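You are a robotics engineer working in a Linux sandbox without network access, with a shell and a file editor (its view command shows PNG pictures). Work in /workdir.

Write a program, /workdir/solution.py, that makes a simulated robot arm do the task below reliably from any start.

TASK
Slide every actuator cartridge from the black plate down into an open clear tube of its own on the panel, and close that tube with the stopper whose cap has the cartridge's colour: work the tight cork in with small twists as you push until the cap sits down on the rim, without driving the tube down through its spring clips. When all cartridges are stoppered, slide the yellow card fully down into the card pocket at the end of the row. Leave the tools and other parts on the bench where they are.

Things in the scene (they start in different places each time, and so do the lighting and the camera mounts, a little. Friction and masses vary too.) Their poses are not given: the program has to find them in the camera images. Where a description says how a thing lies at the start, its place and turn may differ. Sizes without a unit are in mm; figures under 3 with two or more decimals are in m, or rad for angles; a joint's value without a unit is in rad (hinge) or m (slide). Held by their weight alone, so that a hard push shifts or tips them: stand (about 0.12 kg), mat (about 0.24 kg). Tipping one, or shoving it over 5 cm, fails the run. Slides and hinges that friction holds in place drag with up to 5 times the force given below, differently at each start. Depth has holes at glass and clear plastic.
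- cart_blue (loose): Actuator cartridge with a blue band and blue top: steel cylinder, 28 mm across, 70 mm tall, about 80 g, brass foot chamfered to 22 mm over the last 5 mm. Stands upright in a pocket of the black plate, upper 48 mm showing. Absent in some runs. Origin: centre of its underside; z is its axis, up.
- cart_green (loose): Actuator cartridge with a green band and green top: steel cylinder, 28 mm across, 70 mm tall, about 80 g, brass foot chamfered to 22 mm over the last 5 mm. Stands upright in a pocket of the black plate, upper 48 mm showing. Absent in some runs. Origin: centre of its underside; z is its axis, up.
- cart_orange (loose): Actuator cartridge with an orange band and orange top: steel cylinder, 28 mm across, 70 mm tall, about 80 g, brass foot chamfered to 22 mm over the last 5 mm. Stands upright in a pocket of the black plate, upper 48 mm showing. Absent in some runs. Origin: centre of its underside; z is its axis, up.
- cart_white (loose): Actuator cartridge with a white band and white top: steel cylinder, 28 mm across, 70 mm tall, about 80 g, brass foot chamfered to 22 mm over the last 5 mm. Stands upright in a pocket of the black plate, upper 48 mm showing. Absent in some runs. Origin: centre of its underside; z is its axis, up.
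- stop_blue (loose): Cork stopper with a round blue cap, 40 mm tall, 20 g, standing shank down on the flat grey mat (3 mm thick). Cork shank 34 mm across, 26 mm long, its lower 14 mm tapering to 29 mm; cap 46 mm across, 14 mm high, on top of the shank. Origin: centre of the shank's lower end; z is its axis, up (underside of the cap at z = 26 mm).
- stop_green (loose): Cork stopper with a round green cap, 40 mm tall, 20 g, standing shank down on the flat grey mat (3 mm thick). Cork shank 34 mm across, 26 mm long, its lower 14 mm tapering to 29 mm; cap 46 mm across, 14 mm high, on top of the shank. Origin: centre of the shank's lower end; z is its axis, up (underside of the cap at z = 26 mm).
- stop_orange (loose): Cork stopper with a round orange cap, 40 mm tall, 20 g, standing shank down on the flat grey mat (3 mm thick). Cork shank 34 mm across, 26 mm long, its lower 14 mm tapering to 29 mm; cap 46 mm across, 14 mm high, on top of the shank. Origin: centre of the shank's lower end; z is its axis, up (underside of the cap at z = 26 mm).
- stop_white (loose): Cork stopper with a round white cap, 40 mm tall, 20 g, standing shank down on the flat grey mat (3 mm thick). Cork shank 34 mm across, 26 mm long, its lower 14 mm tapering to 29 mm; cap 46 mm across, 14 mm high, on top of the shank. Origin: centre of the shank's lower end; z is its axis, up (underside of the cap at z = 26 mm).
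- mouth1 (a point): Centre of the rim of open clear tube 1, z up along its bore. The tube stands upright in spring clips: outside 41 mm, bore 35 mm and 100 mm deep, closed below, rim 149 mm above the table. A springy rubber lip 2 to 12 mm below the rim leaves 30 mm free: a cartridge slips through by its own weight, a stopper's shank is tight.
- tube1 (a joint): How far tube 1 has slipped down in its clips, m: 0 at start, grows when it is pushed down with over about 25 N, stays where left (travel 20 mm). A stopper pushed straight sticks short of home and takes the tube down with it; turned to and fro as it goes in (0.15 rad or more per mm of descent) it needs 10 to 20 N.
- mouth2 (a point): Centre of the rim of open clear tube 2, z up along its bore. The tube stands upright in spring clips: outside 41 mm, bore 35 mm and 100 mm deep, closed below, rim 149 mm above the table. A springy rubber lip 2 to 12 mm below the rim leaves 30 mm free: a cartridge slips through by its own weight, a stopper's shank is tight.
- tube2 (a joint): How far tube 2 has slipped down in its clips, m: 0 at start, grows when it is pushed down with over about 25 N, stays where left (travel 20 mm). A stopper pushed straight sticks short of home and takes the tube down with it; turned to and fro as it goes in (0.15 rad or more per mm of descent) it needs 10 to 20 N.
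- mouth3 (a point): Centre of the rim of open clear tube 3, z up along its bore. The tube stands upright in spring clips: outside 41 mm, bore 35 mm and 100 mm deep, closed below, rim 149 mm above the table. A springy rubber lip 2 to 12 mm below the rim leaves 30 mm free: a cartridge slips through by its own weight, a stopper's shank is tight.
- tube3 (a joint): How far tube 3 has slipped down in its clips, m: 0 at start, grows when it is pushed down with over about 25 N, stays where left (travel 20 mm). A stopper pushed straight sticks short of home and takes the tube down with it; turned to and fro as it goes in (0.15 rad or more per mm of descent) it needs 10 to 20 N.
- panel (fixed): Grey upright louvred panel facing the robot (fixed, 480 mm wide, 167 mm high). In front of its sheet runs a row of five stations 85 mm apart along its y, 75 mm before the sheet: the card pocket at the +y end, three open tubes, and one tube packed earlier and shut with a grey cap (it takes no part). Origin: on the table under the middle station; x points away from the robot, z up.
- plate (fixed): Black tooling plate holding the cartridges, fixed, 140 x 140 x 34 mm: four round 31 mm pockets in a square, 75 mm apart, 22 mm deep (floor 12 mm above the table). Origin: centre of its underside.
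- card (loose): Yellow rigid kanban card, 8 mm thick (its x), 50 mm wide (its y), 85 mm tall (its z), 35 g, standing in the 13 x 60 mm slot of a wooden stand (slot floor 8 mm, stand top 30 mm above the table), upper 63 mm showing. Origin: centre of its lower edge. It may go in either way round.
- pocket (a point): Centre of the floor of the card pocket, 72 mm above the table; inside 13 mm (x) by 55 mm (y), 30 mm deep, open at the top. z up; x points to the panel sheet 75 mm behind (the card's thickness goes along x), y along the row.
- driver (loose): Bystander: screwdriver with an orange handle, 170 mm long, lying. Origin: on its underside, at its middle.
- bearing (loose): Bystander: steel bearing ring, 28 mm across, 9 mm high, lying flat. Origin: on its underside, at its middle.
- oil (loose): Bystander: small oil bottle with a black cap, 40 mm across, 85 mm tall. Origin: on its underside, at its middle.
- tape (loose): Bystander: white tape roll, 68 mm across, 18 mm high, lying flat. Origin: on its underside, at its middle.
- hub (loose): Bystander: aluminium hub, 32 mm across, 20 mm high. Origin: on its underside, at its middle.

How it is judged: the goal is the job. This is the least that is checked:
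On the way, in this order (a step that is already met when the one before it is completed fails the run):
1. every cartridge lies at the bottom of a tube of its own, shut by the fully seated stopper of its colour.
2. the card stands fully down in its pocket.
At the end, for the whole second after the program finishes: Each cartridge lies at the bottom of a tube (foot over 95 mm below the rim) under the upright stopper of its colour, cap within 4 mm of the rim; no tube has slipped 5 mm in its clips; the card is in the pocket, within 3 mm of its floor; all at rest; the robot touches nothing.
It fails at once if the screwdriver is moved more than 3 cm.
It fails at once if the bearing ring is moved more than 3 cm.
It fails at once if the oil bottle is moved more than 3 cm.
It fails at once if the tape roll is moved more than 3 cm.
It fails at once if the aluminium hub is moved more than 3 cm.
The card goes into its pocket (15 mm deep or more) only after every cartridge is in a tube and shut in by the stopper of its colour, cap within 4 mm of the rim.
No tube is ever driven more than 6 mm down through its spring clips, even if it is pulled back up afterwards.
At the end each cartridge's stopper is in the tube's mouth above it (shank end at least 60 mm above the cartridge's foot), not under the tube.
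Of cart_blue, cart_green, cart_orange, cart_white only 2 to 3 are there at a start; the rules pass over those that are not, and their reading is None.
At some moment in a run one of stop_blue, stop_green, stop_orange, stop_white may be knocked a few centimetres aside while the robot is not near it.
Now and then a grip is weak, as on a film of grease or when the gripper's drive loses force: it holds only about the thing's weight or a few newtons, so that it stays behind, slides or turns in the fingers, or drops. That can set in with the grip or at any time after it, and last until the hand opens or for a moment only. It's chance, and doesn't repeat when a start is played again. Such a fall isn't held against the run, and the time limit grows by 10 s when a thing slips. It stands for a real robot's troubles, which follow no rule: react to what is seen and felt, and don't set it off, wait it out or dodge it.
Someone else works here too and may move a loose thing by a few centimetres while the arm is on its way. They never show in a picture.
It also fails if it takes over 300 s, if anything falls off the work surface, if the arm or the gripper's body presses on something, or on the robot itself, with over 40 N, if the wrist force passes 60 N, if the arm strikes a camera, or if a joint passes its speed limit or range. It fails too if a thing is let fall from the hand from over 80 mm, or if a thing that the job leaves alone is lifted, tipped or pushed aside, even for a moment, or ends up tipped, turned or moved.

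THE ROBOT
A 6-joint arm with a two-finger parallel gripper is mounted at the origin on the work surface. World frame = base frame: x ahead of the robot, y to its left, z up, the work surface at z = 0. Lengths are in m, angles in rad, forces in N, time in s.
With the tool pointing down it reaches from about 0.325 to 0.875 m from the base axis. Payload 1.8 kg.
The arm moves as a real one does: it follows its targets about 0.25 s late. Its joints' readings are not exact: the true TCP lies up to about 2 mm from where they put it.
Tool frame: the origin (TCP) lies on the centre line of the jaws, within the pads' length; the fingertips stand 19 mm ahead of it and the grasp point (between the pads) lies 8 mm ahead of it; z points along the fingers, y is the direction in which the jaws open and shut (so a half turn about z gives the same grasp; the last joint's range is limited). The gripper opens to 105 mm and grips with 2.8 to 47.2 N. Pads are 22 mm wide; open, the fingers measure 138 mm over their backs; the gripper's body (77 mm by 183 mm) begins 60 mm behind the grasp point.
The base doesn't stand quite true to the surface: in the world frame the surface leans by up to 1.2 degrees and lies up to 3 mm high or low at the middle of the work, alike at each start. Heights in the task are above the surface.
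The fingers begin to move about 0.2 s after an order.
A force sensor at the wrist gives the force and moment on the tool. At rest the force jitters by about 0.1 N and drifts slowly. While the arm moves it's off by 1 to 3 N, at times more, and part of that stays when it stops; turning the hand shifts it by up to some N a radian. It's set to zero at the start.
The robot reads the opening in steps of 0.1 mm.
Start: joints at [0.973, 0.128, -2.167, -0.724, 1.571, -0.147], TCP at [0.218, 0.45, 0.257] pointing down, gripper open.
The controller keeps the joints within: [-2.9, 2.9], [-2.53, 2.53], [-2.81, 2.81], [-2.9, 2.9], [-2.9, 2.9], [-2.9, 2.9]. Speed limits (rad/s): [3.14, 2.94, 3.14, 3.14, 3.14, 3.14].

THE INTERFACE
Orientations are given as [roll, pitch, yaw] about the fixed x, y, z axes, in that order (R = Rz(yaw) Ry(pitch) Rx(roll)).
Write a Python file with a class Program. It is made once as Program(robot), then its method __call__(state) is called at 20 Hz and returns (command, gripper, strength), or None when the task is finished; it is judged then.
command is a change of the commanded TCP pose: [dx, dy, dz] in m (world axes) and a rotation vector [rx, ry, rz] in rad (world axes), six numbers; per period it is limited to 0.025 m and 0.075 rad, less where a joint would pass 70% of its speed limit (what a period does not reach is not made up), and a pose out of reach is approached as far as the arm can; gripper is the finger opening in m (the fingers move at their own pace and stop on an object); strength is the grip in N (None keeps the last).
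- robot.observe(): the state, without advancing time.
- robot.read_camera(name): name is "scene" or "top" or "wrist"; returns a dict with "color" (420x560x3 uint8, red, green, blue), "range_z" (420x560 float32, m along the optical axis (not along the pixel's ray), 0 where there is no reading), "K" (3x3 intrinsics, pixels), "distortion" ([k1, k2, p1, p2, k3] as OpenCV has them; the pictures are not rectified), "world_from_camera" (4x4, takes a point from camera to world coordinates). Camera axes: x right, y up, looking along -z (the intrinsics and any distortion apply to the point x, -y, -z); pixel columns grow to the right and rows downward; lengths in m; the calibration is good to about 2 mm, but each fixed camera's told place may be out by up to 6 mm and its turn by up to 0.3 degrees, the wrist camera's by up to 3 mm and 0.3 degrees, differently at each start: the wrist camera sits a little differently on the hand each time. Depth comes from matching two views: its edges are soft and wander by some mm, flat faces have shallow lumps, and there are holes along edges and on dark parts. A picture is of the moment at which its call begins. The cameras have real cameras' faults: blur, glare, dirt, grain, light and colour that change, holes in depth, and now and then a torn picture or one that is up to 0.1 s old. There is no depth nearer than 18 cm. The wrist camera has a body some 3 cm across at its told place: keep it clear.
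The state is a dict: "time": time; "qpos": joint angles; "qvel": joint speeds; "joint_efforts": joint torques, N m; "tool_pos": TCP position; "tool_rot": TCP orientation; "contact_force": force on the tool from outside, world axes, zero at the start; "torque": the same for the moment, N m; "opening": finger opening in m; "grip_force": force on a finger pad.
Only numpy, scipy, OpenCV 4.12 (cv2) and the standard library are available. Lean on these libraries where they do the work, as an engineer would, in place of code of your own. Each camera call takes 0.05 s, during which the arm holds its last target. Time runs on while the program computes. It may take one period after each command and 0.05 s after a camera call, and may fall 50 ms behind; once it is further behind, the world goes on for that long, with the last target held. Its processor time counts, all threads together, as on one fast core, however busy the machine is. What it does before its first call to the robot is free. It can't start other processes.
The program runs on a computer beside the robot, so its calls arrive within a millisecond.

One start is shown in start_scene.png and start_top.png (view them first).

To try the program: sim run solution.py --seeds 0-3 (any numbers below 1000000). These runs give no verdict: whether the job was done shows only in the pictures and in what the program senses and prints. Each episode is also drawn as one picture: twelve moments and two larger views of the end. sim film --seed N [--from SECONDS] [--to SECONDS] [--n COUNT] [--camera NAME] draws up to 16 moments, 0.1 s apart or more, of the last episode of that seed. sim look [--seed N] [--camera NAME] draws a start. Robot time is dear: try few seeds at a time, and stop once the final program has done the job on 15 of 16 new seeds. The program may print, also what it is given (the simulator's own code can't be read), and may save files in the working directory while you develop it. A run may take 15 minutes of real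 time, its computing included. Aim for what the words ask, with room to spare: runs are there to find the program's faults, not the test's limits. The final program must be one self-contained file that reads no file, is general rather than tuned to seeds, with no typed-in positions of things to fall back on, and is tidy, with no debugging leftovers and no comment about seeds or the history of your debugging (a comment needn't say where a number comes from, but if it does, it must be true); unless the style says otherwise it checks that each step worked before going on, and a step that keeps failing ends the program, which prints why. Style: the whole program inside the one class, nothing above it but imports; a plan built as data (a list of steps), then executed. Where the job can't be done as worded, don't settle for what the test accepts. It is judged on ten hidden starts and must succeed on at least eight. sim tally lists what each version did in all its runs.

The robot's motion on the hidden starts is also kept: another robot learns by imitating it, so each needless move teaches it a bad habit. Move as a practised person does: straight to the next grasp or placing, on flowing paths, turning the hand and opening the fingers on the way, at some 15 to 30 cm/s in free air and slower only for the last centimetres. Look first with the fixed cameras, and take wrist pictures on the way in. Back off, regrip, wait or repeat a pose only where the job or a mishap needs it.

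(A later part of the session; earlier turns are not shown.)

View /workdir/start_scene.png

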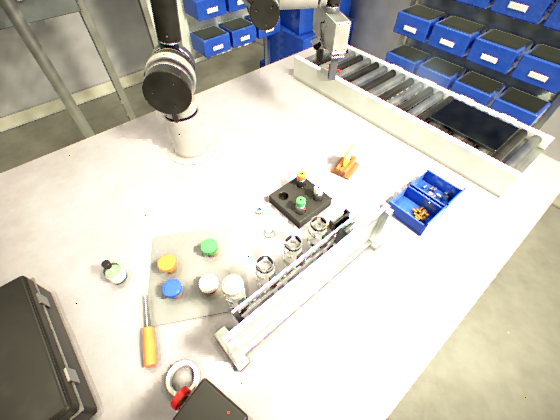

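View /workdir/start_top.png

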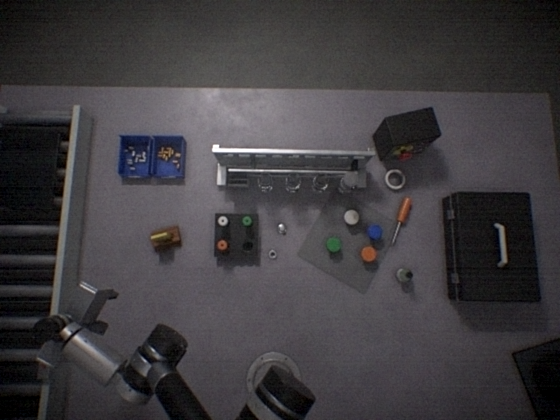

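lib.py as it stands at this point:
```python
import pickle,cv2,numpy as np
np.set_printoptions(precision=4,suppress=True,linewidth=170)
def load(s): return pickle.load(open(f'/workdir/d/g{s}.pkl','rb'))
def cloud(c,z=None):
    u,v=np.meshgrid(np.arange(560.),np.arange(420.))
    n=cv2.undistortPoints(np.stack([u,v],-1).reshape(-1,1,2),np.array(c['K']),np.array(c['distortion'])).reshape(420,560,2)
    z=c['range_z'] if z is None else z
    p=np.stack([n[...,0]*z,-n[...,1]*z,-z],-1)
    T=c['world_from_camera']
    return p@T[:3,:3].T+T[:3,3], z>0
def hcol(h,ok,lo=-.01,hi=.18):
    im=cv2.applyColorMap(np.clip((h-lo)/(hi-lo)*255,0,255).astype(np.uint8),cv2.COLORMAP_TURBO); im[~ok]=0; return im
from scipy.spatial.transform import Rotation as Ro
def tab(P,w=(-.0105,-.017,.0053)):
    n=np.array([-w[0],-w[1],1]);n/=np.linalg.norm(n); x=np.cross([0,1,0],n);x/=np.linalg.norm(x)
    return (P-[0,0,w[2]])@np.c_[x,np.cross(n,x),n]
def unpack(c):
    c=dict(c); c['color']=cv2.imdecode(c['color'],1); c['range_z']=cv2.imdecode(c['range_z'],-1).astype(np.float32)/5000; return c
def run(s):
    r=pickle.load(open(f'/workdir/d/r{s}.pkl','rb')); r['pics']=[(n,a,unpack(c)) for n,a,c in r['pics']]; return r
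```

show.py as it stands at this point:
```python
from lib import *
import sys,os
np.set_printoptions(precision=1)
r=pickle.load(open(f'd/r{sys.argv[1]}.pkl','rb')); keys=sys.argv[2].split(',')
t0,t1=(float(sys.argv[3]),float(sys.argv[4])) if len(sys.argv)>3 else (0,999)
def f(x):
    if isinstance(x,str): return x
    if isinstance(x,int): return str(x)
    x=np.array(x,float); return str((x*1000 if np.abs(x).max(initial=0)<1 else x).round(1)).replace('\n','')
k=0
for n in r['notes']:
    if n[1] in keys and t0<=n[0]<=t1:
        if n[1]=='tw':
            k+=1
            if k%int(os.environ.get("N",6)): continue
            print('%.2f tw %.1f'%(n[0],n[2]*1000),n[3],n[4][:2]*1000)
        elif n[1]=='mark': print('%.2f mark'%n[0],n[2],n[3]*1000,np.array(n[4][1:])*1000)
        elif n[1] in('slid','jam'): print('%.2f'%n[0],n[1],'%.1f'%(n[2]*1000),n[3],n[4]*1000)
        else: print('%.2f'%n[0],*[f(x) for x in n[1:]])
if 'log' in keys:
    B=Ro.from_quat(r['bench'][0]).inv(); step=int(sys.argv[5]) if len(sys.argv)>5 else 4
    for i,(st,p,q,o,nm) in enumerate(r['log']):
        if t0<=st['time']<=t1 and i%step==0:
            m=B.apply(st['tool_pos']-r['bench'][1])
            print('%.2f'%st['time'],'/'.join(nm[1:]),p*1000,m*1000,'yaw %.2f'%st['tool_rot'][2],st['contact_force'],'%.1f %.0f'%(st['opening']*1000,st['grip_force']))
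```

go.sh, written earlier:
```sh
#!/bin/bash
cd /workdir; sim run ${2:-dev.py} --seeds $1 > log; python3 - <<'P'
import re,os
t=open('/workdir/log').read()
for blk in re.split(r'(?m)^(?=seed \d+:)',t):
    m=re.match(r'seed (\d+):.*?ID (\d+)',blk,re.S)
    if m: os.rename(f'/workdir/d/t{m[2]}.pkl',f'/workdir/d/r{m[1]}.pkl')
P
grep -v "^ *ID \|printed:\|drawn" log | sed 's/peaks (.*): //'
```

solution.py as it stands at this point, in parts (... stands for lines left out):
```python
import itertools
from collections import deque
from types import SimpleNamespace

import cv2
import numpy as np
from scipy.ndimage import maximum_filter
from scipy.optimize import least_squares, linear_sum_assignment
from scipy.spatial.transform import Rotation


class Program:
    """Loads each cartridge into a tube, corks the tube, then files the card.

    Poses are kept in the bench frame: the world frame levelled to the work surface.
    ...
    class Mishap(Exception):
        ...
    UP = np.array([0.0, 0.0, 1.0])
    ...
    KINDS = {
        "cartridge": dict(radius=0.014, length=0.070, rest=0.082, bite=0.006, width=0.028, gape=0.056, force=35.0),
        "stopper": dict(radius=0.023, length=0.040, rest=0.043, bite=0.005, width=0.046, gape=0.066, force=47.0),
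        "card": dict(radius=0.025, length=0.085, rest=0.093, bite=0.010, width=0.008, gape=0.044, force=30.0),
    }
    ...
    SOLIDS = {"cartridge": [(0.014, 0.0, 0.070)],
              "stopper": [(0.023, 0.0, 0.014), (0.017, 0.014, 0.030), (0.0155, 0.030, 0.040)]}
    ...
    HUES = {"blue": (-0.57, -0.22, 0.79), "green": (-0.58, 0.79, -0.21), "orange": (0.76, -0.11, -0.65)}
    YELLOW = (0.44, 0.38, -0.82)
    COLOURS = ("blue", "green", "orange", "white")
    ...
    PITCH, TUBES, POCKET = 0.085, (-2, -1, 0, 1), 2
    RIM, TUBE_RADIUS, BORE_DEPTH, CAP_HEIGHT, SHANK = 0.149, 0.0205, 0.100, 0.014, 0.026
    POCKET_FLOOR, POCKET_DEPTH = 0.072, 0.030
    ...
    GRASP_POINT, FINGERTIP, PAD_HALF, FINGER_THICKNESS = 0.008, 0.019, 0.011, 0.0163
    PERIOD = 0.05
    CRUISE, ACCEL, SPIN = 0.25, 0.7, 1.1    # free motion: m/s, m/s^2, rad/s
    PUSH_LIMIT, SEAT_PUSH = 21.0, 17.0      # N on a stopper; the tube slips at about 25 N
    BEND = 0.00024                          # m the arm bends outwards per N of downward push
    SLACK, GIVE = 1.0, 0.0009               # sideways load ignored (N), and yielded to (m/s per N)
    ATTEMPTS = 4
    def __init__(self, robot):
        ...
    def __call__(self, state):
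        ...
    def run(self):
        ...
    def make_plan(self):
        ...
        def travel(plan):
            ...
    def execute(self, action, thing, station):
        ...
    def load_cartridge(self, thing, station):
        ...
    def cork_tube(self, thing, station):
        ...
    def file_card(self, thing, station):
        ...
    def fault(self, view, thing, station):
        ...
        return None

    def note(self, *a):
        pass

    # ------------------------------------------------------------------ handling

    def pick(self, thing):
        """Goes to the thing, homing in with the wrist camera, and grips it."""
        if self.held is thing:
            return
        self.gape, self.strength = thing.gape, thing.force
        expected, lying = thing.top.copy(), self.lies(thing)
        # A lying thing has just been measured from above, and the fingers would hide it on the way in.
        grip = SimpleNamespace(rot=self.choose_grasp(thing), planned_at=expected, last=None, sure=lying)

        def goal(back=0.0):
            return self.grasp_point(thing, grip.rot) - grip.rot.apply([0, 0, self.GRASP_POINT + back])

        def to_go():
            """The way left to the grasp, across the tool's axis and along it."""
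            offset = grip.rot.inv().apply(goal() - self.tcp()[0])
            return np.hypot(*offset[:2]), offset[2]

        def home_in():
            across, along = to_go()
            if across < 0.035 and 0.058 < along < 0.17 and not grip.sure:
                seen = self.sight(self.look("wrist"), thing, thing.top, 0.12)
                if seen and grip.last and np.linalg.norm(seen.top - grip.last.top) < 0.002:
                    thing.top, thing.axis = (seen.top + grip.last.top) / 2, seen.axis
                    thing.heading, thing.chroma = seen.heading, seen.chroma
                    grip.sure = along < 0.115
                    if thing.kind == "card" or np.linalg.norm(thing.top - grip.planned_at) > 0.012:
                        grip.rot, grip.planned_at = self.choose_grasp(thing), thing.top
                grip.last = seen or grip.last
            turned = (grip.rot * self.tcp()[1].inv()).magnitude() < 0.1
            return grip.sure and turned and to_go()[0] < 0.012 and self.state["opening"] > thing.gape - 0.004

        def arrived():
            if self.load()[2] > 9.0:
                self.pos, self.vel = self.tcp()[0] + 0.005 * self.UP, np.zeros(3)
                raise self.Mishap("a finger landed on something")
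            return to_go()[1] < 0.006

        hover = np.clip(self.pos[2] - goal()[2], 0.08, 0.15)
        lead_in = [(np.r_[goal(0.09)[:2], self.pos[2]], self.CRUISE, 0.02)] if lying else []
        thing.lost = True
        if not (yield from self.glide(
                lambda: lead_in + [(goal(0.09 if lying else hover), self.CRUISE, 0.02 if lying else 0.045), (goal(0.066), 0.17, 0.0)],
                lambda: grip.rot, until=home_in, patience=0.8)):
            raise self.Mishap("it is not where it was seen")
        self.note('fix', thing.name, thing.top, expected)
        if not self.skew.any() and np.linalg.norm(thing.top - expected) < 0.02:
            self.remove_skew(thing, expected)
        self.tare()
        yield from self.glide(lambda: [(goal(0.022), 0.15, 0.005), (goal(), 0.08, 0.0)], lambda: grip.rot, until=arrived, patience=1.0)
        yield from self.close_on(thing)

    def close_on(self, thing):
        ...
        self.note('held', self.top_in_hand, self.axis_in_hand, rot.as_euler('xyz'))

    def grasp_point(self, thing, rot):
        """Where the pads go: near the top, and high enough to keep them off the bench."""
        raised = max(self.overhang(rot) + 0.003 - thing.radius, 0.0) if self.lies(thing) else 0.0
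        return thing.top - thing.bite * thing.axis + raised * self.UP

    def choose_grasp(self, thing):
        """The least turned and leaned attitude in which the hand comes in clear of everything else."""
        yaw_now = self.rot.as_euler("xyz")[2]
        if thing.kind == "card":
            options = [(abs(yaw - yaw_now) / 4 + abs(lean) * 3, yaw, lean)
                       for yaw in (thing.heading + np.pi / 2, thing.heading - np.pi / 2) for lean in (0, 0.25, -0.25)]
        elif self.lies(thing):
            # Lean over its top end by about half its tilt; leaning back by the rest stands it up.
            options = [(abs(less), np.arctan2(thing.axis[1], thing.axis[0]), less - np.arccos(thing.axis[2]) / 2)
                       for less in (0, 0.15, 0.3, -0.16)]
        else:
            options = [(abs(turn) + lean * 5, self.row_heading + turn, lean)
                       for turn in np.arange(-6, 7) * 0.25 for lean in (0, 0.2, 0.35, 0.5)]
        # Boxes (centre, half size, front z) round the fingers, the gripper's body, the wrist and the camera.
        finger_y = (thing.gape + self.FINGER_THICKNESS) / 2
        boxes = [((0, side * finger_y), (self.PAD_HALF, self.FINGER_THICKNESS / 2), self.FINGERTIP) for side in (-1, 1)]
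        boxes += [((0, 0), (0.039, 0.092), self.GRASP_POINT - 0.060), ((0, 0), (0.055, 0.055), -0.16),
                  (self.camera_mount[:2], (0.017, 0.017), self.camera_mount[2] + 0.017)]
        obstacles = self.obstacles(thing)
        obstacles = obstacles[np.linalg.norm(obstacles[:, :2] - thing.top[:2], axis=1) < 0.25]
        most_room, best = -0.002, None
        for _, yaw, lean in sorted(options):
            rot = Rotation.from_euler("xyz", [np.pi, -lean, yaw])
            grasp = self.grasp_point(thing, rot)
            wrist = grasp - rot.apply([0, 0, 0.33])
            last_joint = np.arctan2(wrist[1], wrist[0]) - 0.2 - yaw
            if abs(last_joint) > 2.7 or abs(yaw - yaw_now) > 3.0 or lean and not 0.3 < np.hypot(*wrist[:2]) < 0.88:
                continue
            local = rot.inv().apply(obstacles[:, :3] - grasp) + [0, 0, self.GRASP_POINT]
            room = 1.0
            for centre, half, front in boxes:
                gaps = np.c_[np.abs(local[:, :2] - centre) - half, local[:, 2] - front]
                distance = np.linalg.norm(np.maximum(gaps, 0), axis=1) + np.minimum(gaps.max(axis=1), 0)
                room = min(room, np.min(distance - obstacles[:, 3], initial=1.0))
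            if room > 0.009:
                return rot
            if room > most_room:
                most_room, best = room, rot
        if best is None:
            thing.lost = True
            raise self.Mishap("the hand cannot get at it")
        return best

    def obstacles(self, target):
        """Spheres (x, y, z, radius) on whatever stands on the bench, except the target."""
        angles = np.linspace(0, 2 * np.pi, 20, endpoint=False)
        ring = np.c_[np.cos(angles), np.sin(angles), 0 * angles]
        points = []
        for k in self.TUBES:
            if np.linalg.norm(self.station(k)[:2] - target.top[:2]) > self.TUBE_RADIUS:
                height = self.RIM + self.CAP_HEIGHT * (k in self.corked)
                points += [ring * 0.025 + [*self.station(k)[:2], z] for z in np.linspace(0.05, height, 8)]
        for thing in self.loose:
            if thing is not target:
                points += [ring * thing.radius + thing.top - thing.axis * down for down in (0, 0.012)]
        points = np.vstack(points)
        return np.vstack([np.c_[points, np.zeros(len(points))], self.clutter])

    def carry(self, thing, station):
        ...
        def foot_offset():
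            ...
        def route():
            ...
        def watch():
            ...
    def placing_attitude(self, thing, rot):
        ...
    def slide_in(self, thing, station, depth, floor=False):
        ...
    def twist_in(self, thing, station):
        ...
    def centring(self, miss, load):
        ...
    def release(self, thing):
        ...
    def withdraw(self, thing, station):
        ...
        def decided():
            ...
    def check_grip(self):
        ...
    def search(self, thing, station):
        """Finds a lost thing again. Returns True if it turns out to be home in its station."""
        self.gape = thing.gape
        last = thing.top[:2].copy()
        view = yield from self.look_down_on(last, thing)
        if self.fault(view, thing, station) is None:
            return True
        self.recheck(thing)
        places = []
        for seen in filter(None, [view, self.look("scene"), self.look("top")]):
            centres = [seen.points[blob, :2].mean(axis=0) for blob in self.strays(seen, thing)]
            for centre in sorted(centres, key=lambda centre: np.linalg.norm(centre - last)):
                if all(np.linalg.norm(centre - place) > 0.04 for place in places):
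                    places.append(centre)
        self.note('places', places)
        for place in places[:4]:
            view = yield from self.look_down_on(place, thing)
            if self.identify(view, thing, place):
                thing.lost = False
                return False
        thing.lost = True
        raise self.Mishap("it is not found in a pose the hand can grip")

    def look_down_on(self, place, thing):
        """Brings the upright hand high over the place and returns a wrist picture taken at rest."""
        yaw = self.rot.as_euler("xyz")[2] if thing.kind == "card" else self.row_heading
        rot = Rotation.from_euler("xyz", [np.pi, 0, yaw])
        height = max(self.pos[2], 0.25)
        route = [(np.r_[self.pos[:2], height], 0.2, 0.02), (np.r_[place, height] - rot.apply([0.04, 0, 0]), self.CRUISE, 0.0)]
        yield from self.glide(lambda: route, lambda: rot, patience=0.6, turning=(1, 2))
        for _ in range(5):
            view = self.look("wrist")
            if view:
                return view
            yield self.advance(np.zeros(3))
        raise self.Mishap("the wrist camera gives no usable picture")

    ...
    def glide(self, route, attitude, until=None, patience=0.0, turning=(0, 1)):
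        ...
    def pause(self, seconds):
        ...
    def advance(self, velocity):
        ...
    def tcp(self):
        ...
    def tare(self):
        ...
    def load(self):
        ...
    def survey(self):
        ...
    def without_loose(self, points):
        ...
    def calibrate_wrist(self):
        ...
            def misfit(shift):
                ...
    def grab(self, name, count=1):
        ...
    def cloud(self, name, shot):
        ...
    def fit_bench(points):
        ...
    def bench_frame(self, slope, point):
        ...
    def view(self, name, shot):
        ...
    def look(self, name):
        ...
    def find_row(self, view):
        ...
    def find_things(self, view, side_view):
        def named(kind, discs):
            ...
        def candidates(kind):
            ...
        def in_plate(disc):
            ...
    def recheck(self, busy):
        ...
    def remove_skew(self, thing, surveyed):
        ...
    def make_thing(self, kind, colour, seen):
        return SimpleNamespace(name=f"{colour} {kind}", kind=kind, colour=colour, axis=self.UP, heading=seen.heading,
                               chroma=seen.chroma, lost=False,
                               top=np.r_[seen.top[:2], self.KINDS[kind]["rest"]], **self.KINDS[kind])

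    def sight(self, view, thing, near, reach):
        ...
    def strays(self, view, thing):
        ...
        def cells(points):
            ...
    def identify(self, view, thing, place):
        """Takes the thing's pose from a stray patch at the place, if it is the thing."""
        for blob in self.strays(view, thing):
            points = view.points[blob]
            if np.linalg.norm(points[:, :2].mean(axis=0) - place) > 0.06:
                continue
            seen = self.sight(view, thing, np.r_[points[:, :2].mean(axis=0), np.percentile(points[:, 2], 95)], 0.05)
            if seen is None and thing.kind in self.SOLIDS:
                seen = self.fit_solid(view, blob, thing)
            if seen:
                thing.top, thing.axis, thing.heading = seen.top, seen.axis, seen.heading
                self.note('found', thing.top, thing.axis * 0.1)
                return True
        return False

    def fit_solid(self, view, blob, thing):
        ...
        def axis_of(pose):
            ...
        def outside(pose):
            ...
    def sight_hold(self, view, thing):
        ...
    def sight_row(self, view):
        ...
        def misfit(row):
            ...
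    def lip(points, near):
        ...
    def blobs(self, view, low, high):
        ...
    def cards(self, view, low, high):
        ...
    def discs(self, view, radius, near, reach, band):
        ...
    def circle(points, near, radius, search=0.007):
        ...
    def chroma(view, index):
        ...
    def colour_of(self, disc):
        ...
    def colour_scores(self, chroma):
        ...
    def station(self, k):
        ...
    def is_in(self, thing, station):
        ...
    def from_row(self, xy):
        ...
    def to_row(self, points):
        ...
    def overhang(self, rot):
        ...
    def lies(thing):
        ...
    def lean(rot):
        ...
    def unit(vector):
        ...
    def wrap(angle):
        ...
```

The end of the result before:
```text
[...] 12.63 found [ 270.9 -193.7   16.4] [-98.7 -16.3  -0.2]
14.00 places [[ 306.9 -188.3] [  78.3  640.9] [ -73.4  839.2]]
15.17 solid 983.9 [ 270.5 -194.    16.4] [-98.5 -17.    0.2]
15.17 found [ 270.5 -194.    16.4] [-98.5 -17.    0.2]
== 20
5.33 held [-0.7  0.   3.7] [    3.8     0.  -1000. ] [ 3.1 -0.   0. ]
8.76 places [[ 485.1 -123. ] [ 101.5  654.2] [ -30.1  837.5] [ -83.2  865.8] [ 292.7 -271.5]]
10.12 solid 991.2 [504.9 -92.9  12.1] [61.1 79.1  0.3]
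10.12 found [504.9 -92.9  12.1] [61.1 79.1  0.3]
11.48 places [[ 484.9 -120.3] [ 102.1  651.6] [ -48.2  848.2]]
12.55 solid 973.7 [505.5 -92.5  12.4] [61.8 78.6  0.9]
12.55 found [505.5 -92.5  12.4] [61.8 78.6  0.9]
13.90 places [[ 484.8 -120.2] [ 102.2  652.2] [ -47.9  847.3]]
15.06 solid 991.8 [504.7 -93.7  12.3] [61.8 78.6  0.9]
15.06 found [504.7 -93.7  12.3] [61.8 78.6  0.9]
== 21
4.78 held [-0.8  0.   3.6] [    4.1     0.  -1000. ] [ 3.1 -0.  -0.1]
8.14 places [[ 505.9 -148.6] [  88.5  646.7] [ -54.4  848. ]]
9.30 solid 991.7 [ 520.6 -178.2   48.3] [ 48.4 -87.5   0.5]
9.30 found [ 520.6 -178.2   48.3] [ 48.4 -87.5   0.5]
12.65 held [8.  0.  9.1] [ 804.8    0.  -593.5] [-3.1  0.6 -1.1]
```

```bash
cd /workdir; python3 - <<'E'
from lib import *
r=run(21); W=[(st,c) for n,st,c in r['pics'] if n=='wrist' and 14<st['time']<16.6]; ims=[]
for st,c in [W[0],W[len(W)//2],W[-1]]:
    P,ok=cloud(c); P=tab(P); ims.append(np.vstack([c['color'][...,::-1],hcol(P[...,2],ok,.1,.18)])); print(st['time'],st['qpos'])
cv2.imwrite('v.png',np.hstack(ims))
E
python3 - <<'E'
exec(open('/workdir/ed.py').read())
between("    def choose_grasp(","    def obstacles(",'''    def choose_grasp(self, thing, straight=False):
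        """The least turned and leaned attitude in which the hand comes in clear of everything else, or None."""
        yaw_now = self.rot.as_euler("xyz")[2]
        bearing = np.arctan2(thing.axis[1], thing.axis[0])
        if thing.kind == "card":
            options = [(abs(yaw - yaw_now) / 4 + abs(lean) * 3, yaw, lean)
                       for yaw in (thing.heading + np.pi / 2, thing.heading - np.pi / 2) for lean in (0, 0.25, -0.25)]
        elif straight:
            options = [(abs(yaw - yaw_now) + lean * 9, yaw, lean) for yaw in (bearing, self.wrap(bearing + np.pi)) for lean in (0, 0.3)]
        elif self.lies(thing):
            # Lean over its top end by about half its tilt; leaning back by the rest stands it up.
            options = [(abs(less), bearing, less - np.arccos(thing.axis[2]) / 2) for less in (0, 0.15, -0.16)]
        else:
            options = [(abs(turn) + lean * 5, self.row_heading + turn, lean)
                       for turn in np.arange(-6, 7) * 0.25 for lean in (0, 0.2, 0.35, 0.5)]
        obstacles = self.obstacles(thing)
        most_room, best = (0.003 if self.lies(thing) else -0.002), None
        for _, yaw, lean in sorted(options):
            room = self.room_for_hand(thing, yaw, lean, obstacles) if abs(yaw - yaw_now) < 3.0 else -np.inf
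            if room > most_room:
                most_room, best = room, Rotation.from_euler("xyz", [np.pi, -lean, yaw])
            if room > 0.009:
                break
        return best

    def room_for_hand(self, thing, yaw, lean, obstacles):
        """The clearance of the open hand as it comes in along its axis; -inf if the arm cannot take the pose."""
        rot = Rotation.from_euler("xyz", [np.pi, -lean, yaw])
        grasp = self.grasp_point(thing, rot)
        wrist = grasp - rot.apply([0, 0, 0.33])
        last_joint = np.arctan2(wrist[1], wrist[0]) - 0.2 - yaw
        if abs(last_joint) > 2.6 or lean and not 0.33 < np.hypot(*wrist[:2]) < 0.86:
            return -np.inf
        # Boxes (centre, half size, front z) round the fingers, the gripper's body, the wrist and the camera.
        finger_y = (thing.gape + self.FINGER_THICKNESS) / 2
        boxes = [((0, side * finger_y), (self.PAD_HALF, self.FINGER_THICKNESS / 2), self.FINGERTIP) for side in (-1, 1)]
        boxes += [((0, 0), (0.039, 0.092), self.GRASP_POINT - 0.060), ((0, 0), (0.055, 0.055), -0.16),
                  (self.camera_mount[:2], (0.017, 0.017), self.camera_mount[2] + 0.017)]
        local = rot.inv().apply(obstacles[:, :3] - grasp) + [0, 0, self.GRASP_POINT]
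        room = 1.0
        for centre, half, front in boxes:
            gaps = np.c_[np.abs(local[:, :2] - centre) - half, local[:, 2] - front]
            distance = np.linalg.norm(np.maximum(gaps, 0), axis=1) + np.minimum(gaps.max(axis=1), 0)
            room = min(room, np.min(distance - obstacles[:, 3], initial=1.0))
        return room

''')
rep('''        points = np.vstack(points)
        return np.vstack([np.c_[points, np.zeros(len(points))], self.clutter])
''','''        points = np.vstack(points + [target.surroundings])
        spheres = np.vstack([np.c_[points, np.zeros(len(points))], self.clutter])
        return spheres[np.linalg.norm(spheres[:, :2] - target.top[:2], axis=1) < 0.28]
''')
rep("chroma=seen.chroma, lost=False,","chroma=seen.chroma, lost=False, surroundings=np.zeros((0, 3)),")
rep("def pick(self, thing):","def pick(self, thing, straight=False):")
rep('''rot=self.choose_grasp(thing), planned_at=expected, last=None, sure=lying)
''','''rot=self.choose_grasp(thing, straight), planned_at=expected, last=None, sure=lying)
        thing.lost = True
        if grip.rot is None:
            raise self.Mishap("the hand cannot get at it")
''')
rep('''        thing.lost = True
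        if not (yield from self.glide(
''','''        if not (yield from self.glide(
''')
rep('''                        grip.rot, grip.planned_at = self.choose_grasp(thing), thing.top
''','''                        grip.rot, grip.planned_at = self.choose_grasp(thing), thing.top
                        if grip.rot is None:
                            raise self.Mishap("the hand cannot get at it")
''')
between("        self.note('places'","    def look_down_on",'''        places = [place for place in places if np.linalg.norm(place - last) < 0.4]
        self.note('places', places)
        if not self.row_marks:
            self.sight_row((yield from self.look_down_on(self.station(station)[:2], thing)))
        for place in places[:4]:
            view = yield from self.look_down_on(place, thing)
            if not self.identify(view, thing, place):
                continue
            if self.lies(thing) and self.choose_grasp(thing) is None:
                place = yield from self.lay_better(thing, view)
                if not self.identify((yield from self.look_down_on(place, thing)), thing, place):
                    break
            thing.lost = False
            return False
        thing.lost = True
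        raise self.Mishap("it is not found in a pose the hand can grip")

    def lay_better(self, thing, view):
        """Moves a lying thing to a clear spot, turned so that the hand can lean over it. Returns the spot."""
        rot = self.choose_grasp(thing, straight=True)
        if rot is None:
            raise self.Mishap("the hand cannot get at it")
        _, pitch, yaw = rot.as_euler("xyz")
        middle = thing.top - thing.axis * thing.length / 2
        grid = np.mgrid[-0.2:0.2:0.03, -0.2:0.2:0.03].reshape(2, -1).T + middle[:2]
        bench = view.points[np.abs(view.points[:, 2] - view.level) < 0.005][::20]
        free = cKDTree(self.obstacles(thing)[:, :2]).query(grid)[0] > 0.055
        spots = grid[free & (cKDTree(bench[:, :2]).query(grid)[0] < 0.01) & (np.linalg.norm(grid, axis=1) > 0.38)]
        moved = SimpleNamespace(**vars(thing))
        for spot, turn in sorted(itertools.product(spots, np.arange(-4, 5) * 0.6),
                                 key=lambda option: np.linalg.norm(option[0] - middle[:2]) + 0.02 * abs(option[1]))[:200]:
            moved.axis = Rotation.from_rotvec(self.UP * turn).apply(thing.axis)
            moved.top = np.r_[spot + moved.axis[:2] * thing.length / 2, view.level + thing.radius]
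            bearing, obstacles = np.arctan2(moved.axis[1], moved.axis[0]), self.obstacles(moved, thing)
            if (self.room_for_hand(moved, bearing, -np.arccos(moved.axis[2]) / 2, obstacles) > 0.012
                    and self.room_for_hand(moved, yaw + turn, -pitch, obstacles) > 0.012):
                break
        else:
            raise self.Mishap("there is no clear spot to turn it round in")

        yield from self.pick(thing, straight=True)
        rot = Rotation.from_rotvec(self.UP * turn) * self.rot
        goal = moved.top - rot.apply(self.top_in_hand)
        route = [(np.r_[self.pos[:2], 0.15], 0.2, 0.02), (np.r_[goal[:2], 0.15], 0.2, 0.02), (goal + 0.012 * self.UP, 0.15, 0.0)]
        yield from self.glide(lambda: route, lambda: rot, until=self.check_grip, patience=0.3, turning=(1, 2))
        self.tare()
        yield from self.glide(lambda: [(goal - 0.006 * self.UP, 0.015, 0.0)], lambda: rot, until=lambda: self.load()[2] > 2.5, patience=0.3)
        self.pos[2] = self.tcp()[0][2]
        yield from self.release(thing)
        thing.lost = True
        return spot

''')
rep('''    def obstacles(self, target):
        """Spheres (x, y, z, radius) on whatever stands on the bench, except the target."""''','''    def obstacles(self, target):
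        """Spheres (x, y, z, radius) on whatever stands on the bench round the target."""''')
rep("self.obstacles(moved, thing)","self.obstacles(moved)")
rep("            if thing is not target:\n","            if thing.name != target.name:\n")
rep('''                self.note('found',''','''                # Low things close by matter too, now that the fingers may go down to the bench.
                around = view.points[::7]
                down = np.clip((thing.top - around) @ thing.axis, 0, thing.length)
                away = np.linalg.norm(around - thing.top + np.outer(down, thing.axis), axis=1) > thing.radius + 0.006
                thing.surroundings = around[away & (around[:, 2] > view.level + 0.007) & (around[:, 2] < 0.045)]
                self.note('found',''')
rep("from scipy.spatial.transform","from scipy.spatial import cKDTree\nfrom scipy.spatial.transform")
save()
E
./go.sh 18-21 t5.py; for s in 18 19 20 21; do echo == $s; python3 show.py $s found,held,jam,slid,gap; done
```

View /workdir/v.png

```text
15.1 [-0.2237  0.8702 -2.0928 -2.2869  1.2894  0.2035]
15.8 [-0.1462  0.9    -1.9077 -2.1282  1.2237  0.2463]
16.5 [-0.1449  0.9014 -1.9035 -2.1249  1.222   0.247 ]
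seed 18: ran (65.4 s, 1.05 s of it while the program computed)
  {'wrist_N': 26.43, 'joint_speed': 0.43}; upsets: ['stop_green knocked at 8.6 s']
    5.3 s, blue cartridge, try 1: it slipped out of the fingers
    42.6 s, blue stopper, try 1: it slipped out of the fingers
    Done.
seed 19: ran (59.18 s, 1.38 s of it while the program computed)
  {'wrist_N': 20.77, 'joint_speed': 0.55}; upsets: ['stop_white knocked at 13.6 s']
    6.4 s, orange cartridge, try 1: it slipped out of the fingers
    37.1 s, orange stopper, try 1: it slipped out of the fingers
    40.6 s, orange stopper, try 2: it is not found in a pose the hand can grip
    55.3 s, orange stopper, try 3: it is not found in a pose the hand can grip
    57.5 s, orange stopper, try 4: it is not found in a pose the hand can grip
    Stopped: the step with the orange stopper failed 4 times
seed 20: ran (75.31 s, 0.76 s of it while the program computed)
  {'wrist_N': 22.34, 'joint_speed': 0.62}
    6.5 s, white cartridge, try 1: it slipped out of the fingers
    43.0 s, white cartridge, try 2: it will not slide in
    50.4 s, white stopper, try 1: it slipped out of the fingers
    Done.
seed 21: ran (17.92 s, 0.78 s of it while the program computed)
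  {'wrist_N': 4.67, 'joint_speed': 0.32}
    5.9 s, orange cartridge, try 1: it slipped out of the fingers
    11.5 s, orange cartridge, try 2: the hand cannot get at it
    14.0 s, orange cartridge, try 3: the hand cannot get at it
    16.4 s, orange cartridge, try 4: the hand cannot get at it
    Stopped: the step with the orange cartridge failed 4 times
4 run
== 18
3.88 held [-0.9  0.   3.6] [    4.1    -0.  -1000. ] [-3.1 -0.  -0.1]
12.77 found [614.6  25.   14.8] [91.2 40.9  0.9]
15.79 held [ 3.7  0.  13.8] [956.8  -0.  290.6] [ 3.1 -0.3  0.4]
23.21 found [463.8 -99.1  18.6] [50.3 86.4  0.9]
27.01 held [ 7.9 -0.   8.4] [ 705.5    0.  -708.8] [3.1 0.8 1. ]
30.86 jam 7.0 [-2.9 -0.1  7.3] [-1.3 -0.6  7. ]
32.86 jam 7.3 [-0.6 -3.5  7.5] [ 0.2 -1.2  7.3]
34.91 jam 7.2 [-5.9  1.7 12.6] [-1.1  0.2  7.2]
37.46 slid 42.3 [-0.2 -1.7  0.4] [ 0.8  0.2 42.3]
41.26 held [-0.6  0.   4.7] [    3.6     0.  -1000. ] [ 3.1 -0.  -0.1]
45.48 found [ 600.2 -165.3   44.1] [  0.4  -0.3 100. ]
47.88 held [-0.3  0.   8.2] [ 175.5    0.  -984.5] [ 3.1 -0.2 -0.1]
63.48 gap -0.7 [ 1.5  0.8 13.3] [0. 0.]
== 19
5.28 held [-0.7  0.   3.7] [    4.     0. -1000.] [ 3.1 -0.  -0.1]
13.27 found [ 282.2 -235.8   16. ] [-99.6  -8.6  -0.7]
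15.67 held [-6.4  0.   9.7] [-1000.      0.      4.2] [ 3.1 -0.   0.1]
22.19 found [ 271.4 -276.8   16.1] [-78.1 -62.4  -0.2]
26.84 held [8.6 0.  7.8] [ 709.5   -0.  -704.7] [-3.1  0.8 -2.5]
31.74 slid 41.2 [-0.1 -1.3  0.2] [-0.2 -1.1 41.2]
35.64 held [-0.4  0.   4.7] [    3.9     0.  -1000. ] [ 3.1 -0.  -0.1]
43.88 found [ 577.8 -105.    19.5] [ 96.    1.2 -28. ]
46.38 held [ 3.5  0.  13.2] [843.2  -0.  537.7] [ 3.1 -0.3  0. ]
== 20
5.33 held [-0.7  0.   3.7] [    3.8     0.  -1000. ] [ 3.1 -0.   0. ]
12.05 found [499.3 -88.5  11.8] [59.3 80.5 -0.5]
15.45 held [ 5.5 -0.   9.6] [1000.    -0.     6.8] [ 3.1 -0.   0.9]
22.95 found [461.3 -69.1  12. ] [  1.5 100.    0.1]
27.00 held [ 8.  -0.   8.4] [ 708.2    0.  -706. ] [3.1 0.8 1.6]
30.85 jam -0.5 [-2.8  0.   8.2] [-1.  -0.8 -0.5]
32.40 jam -0.4 [-2.7  0.3  8.8] [-0.4 -1.  -0.4]
33.95 jam -1.0 [-2.9  0.1  8.1] [-0.7  0.5 -1. ]
35.95 jam 5.4 [-2.5 -0.3  8.5] [0.2 0.8 5.4]
37.75 jam -1.0 [-3.3  1.  10.9] [-1.3 -0.5 -1. ]
39.50 jam 1.5 [-3.3  0.4 10.1] [-0.5  0.4  1.5]
41.05 jam -1.2 [-2.9  1.   7.5] [-1.  -0.8 -1.2]
43.00 jam 6.7 [-0.7 -3.1 11.5] [0.  0.6 6.7]
44.20 slid 42.1 [ 1.8 -3.   4.6] [ 5.9  0.3 42.1]
48.90 held [-0.9  0.   4.9] [    4.7    -0.  -1000. ] [-3.1 -0.   0. ]
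53.72 found [476.8 112.6  23.9] [-68.4 -69.7  21.4]
58.22 held [4.4 0.  4.9] [ 628.     0.  -778.2] [-3.1  0.7 -2.3]
62.72 jam 6.3 [-2.9  1.1  7.2] [-0.7  0.3  6.3]
64.57 slid 9.5 [-0.9  5.2  3.3] [ 1.3 -0.4  9.5]
67.47 held [-0.5  0.   4.7] [  28.6    0.  -999.6] [ 3.1 -0.   0. ]
73.37 gap -0.4 [ 1.2  1.8 13.6] [0. 0.]
== 21
4.78 held [-0.8  0.   3.6] [    4.1     0.  -1000. ] [ 3.1 -0.  -0.1]
11.64 found [ 516.5 -179.3   48. ] [ 45.1 -89.2  -0.3]
14.15 found [ 514.6 -177.3   48.2] [ 42.9 -90.3   0.7]
16.47 found [ 515.4 -178.5   48.3] [ 43.3 -90.1   0.3]
```

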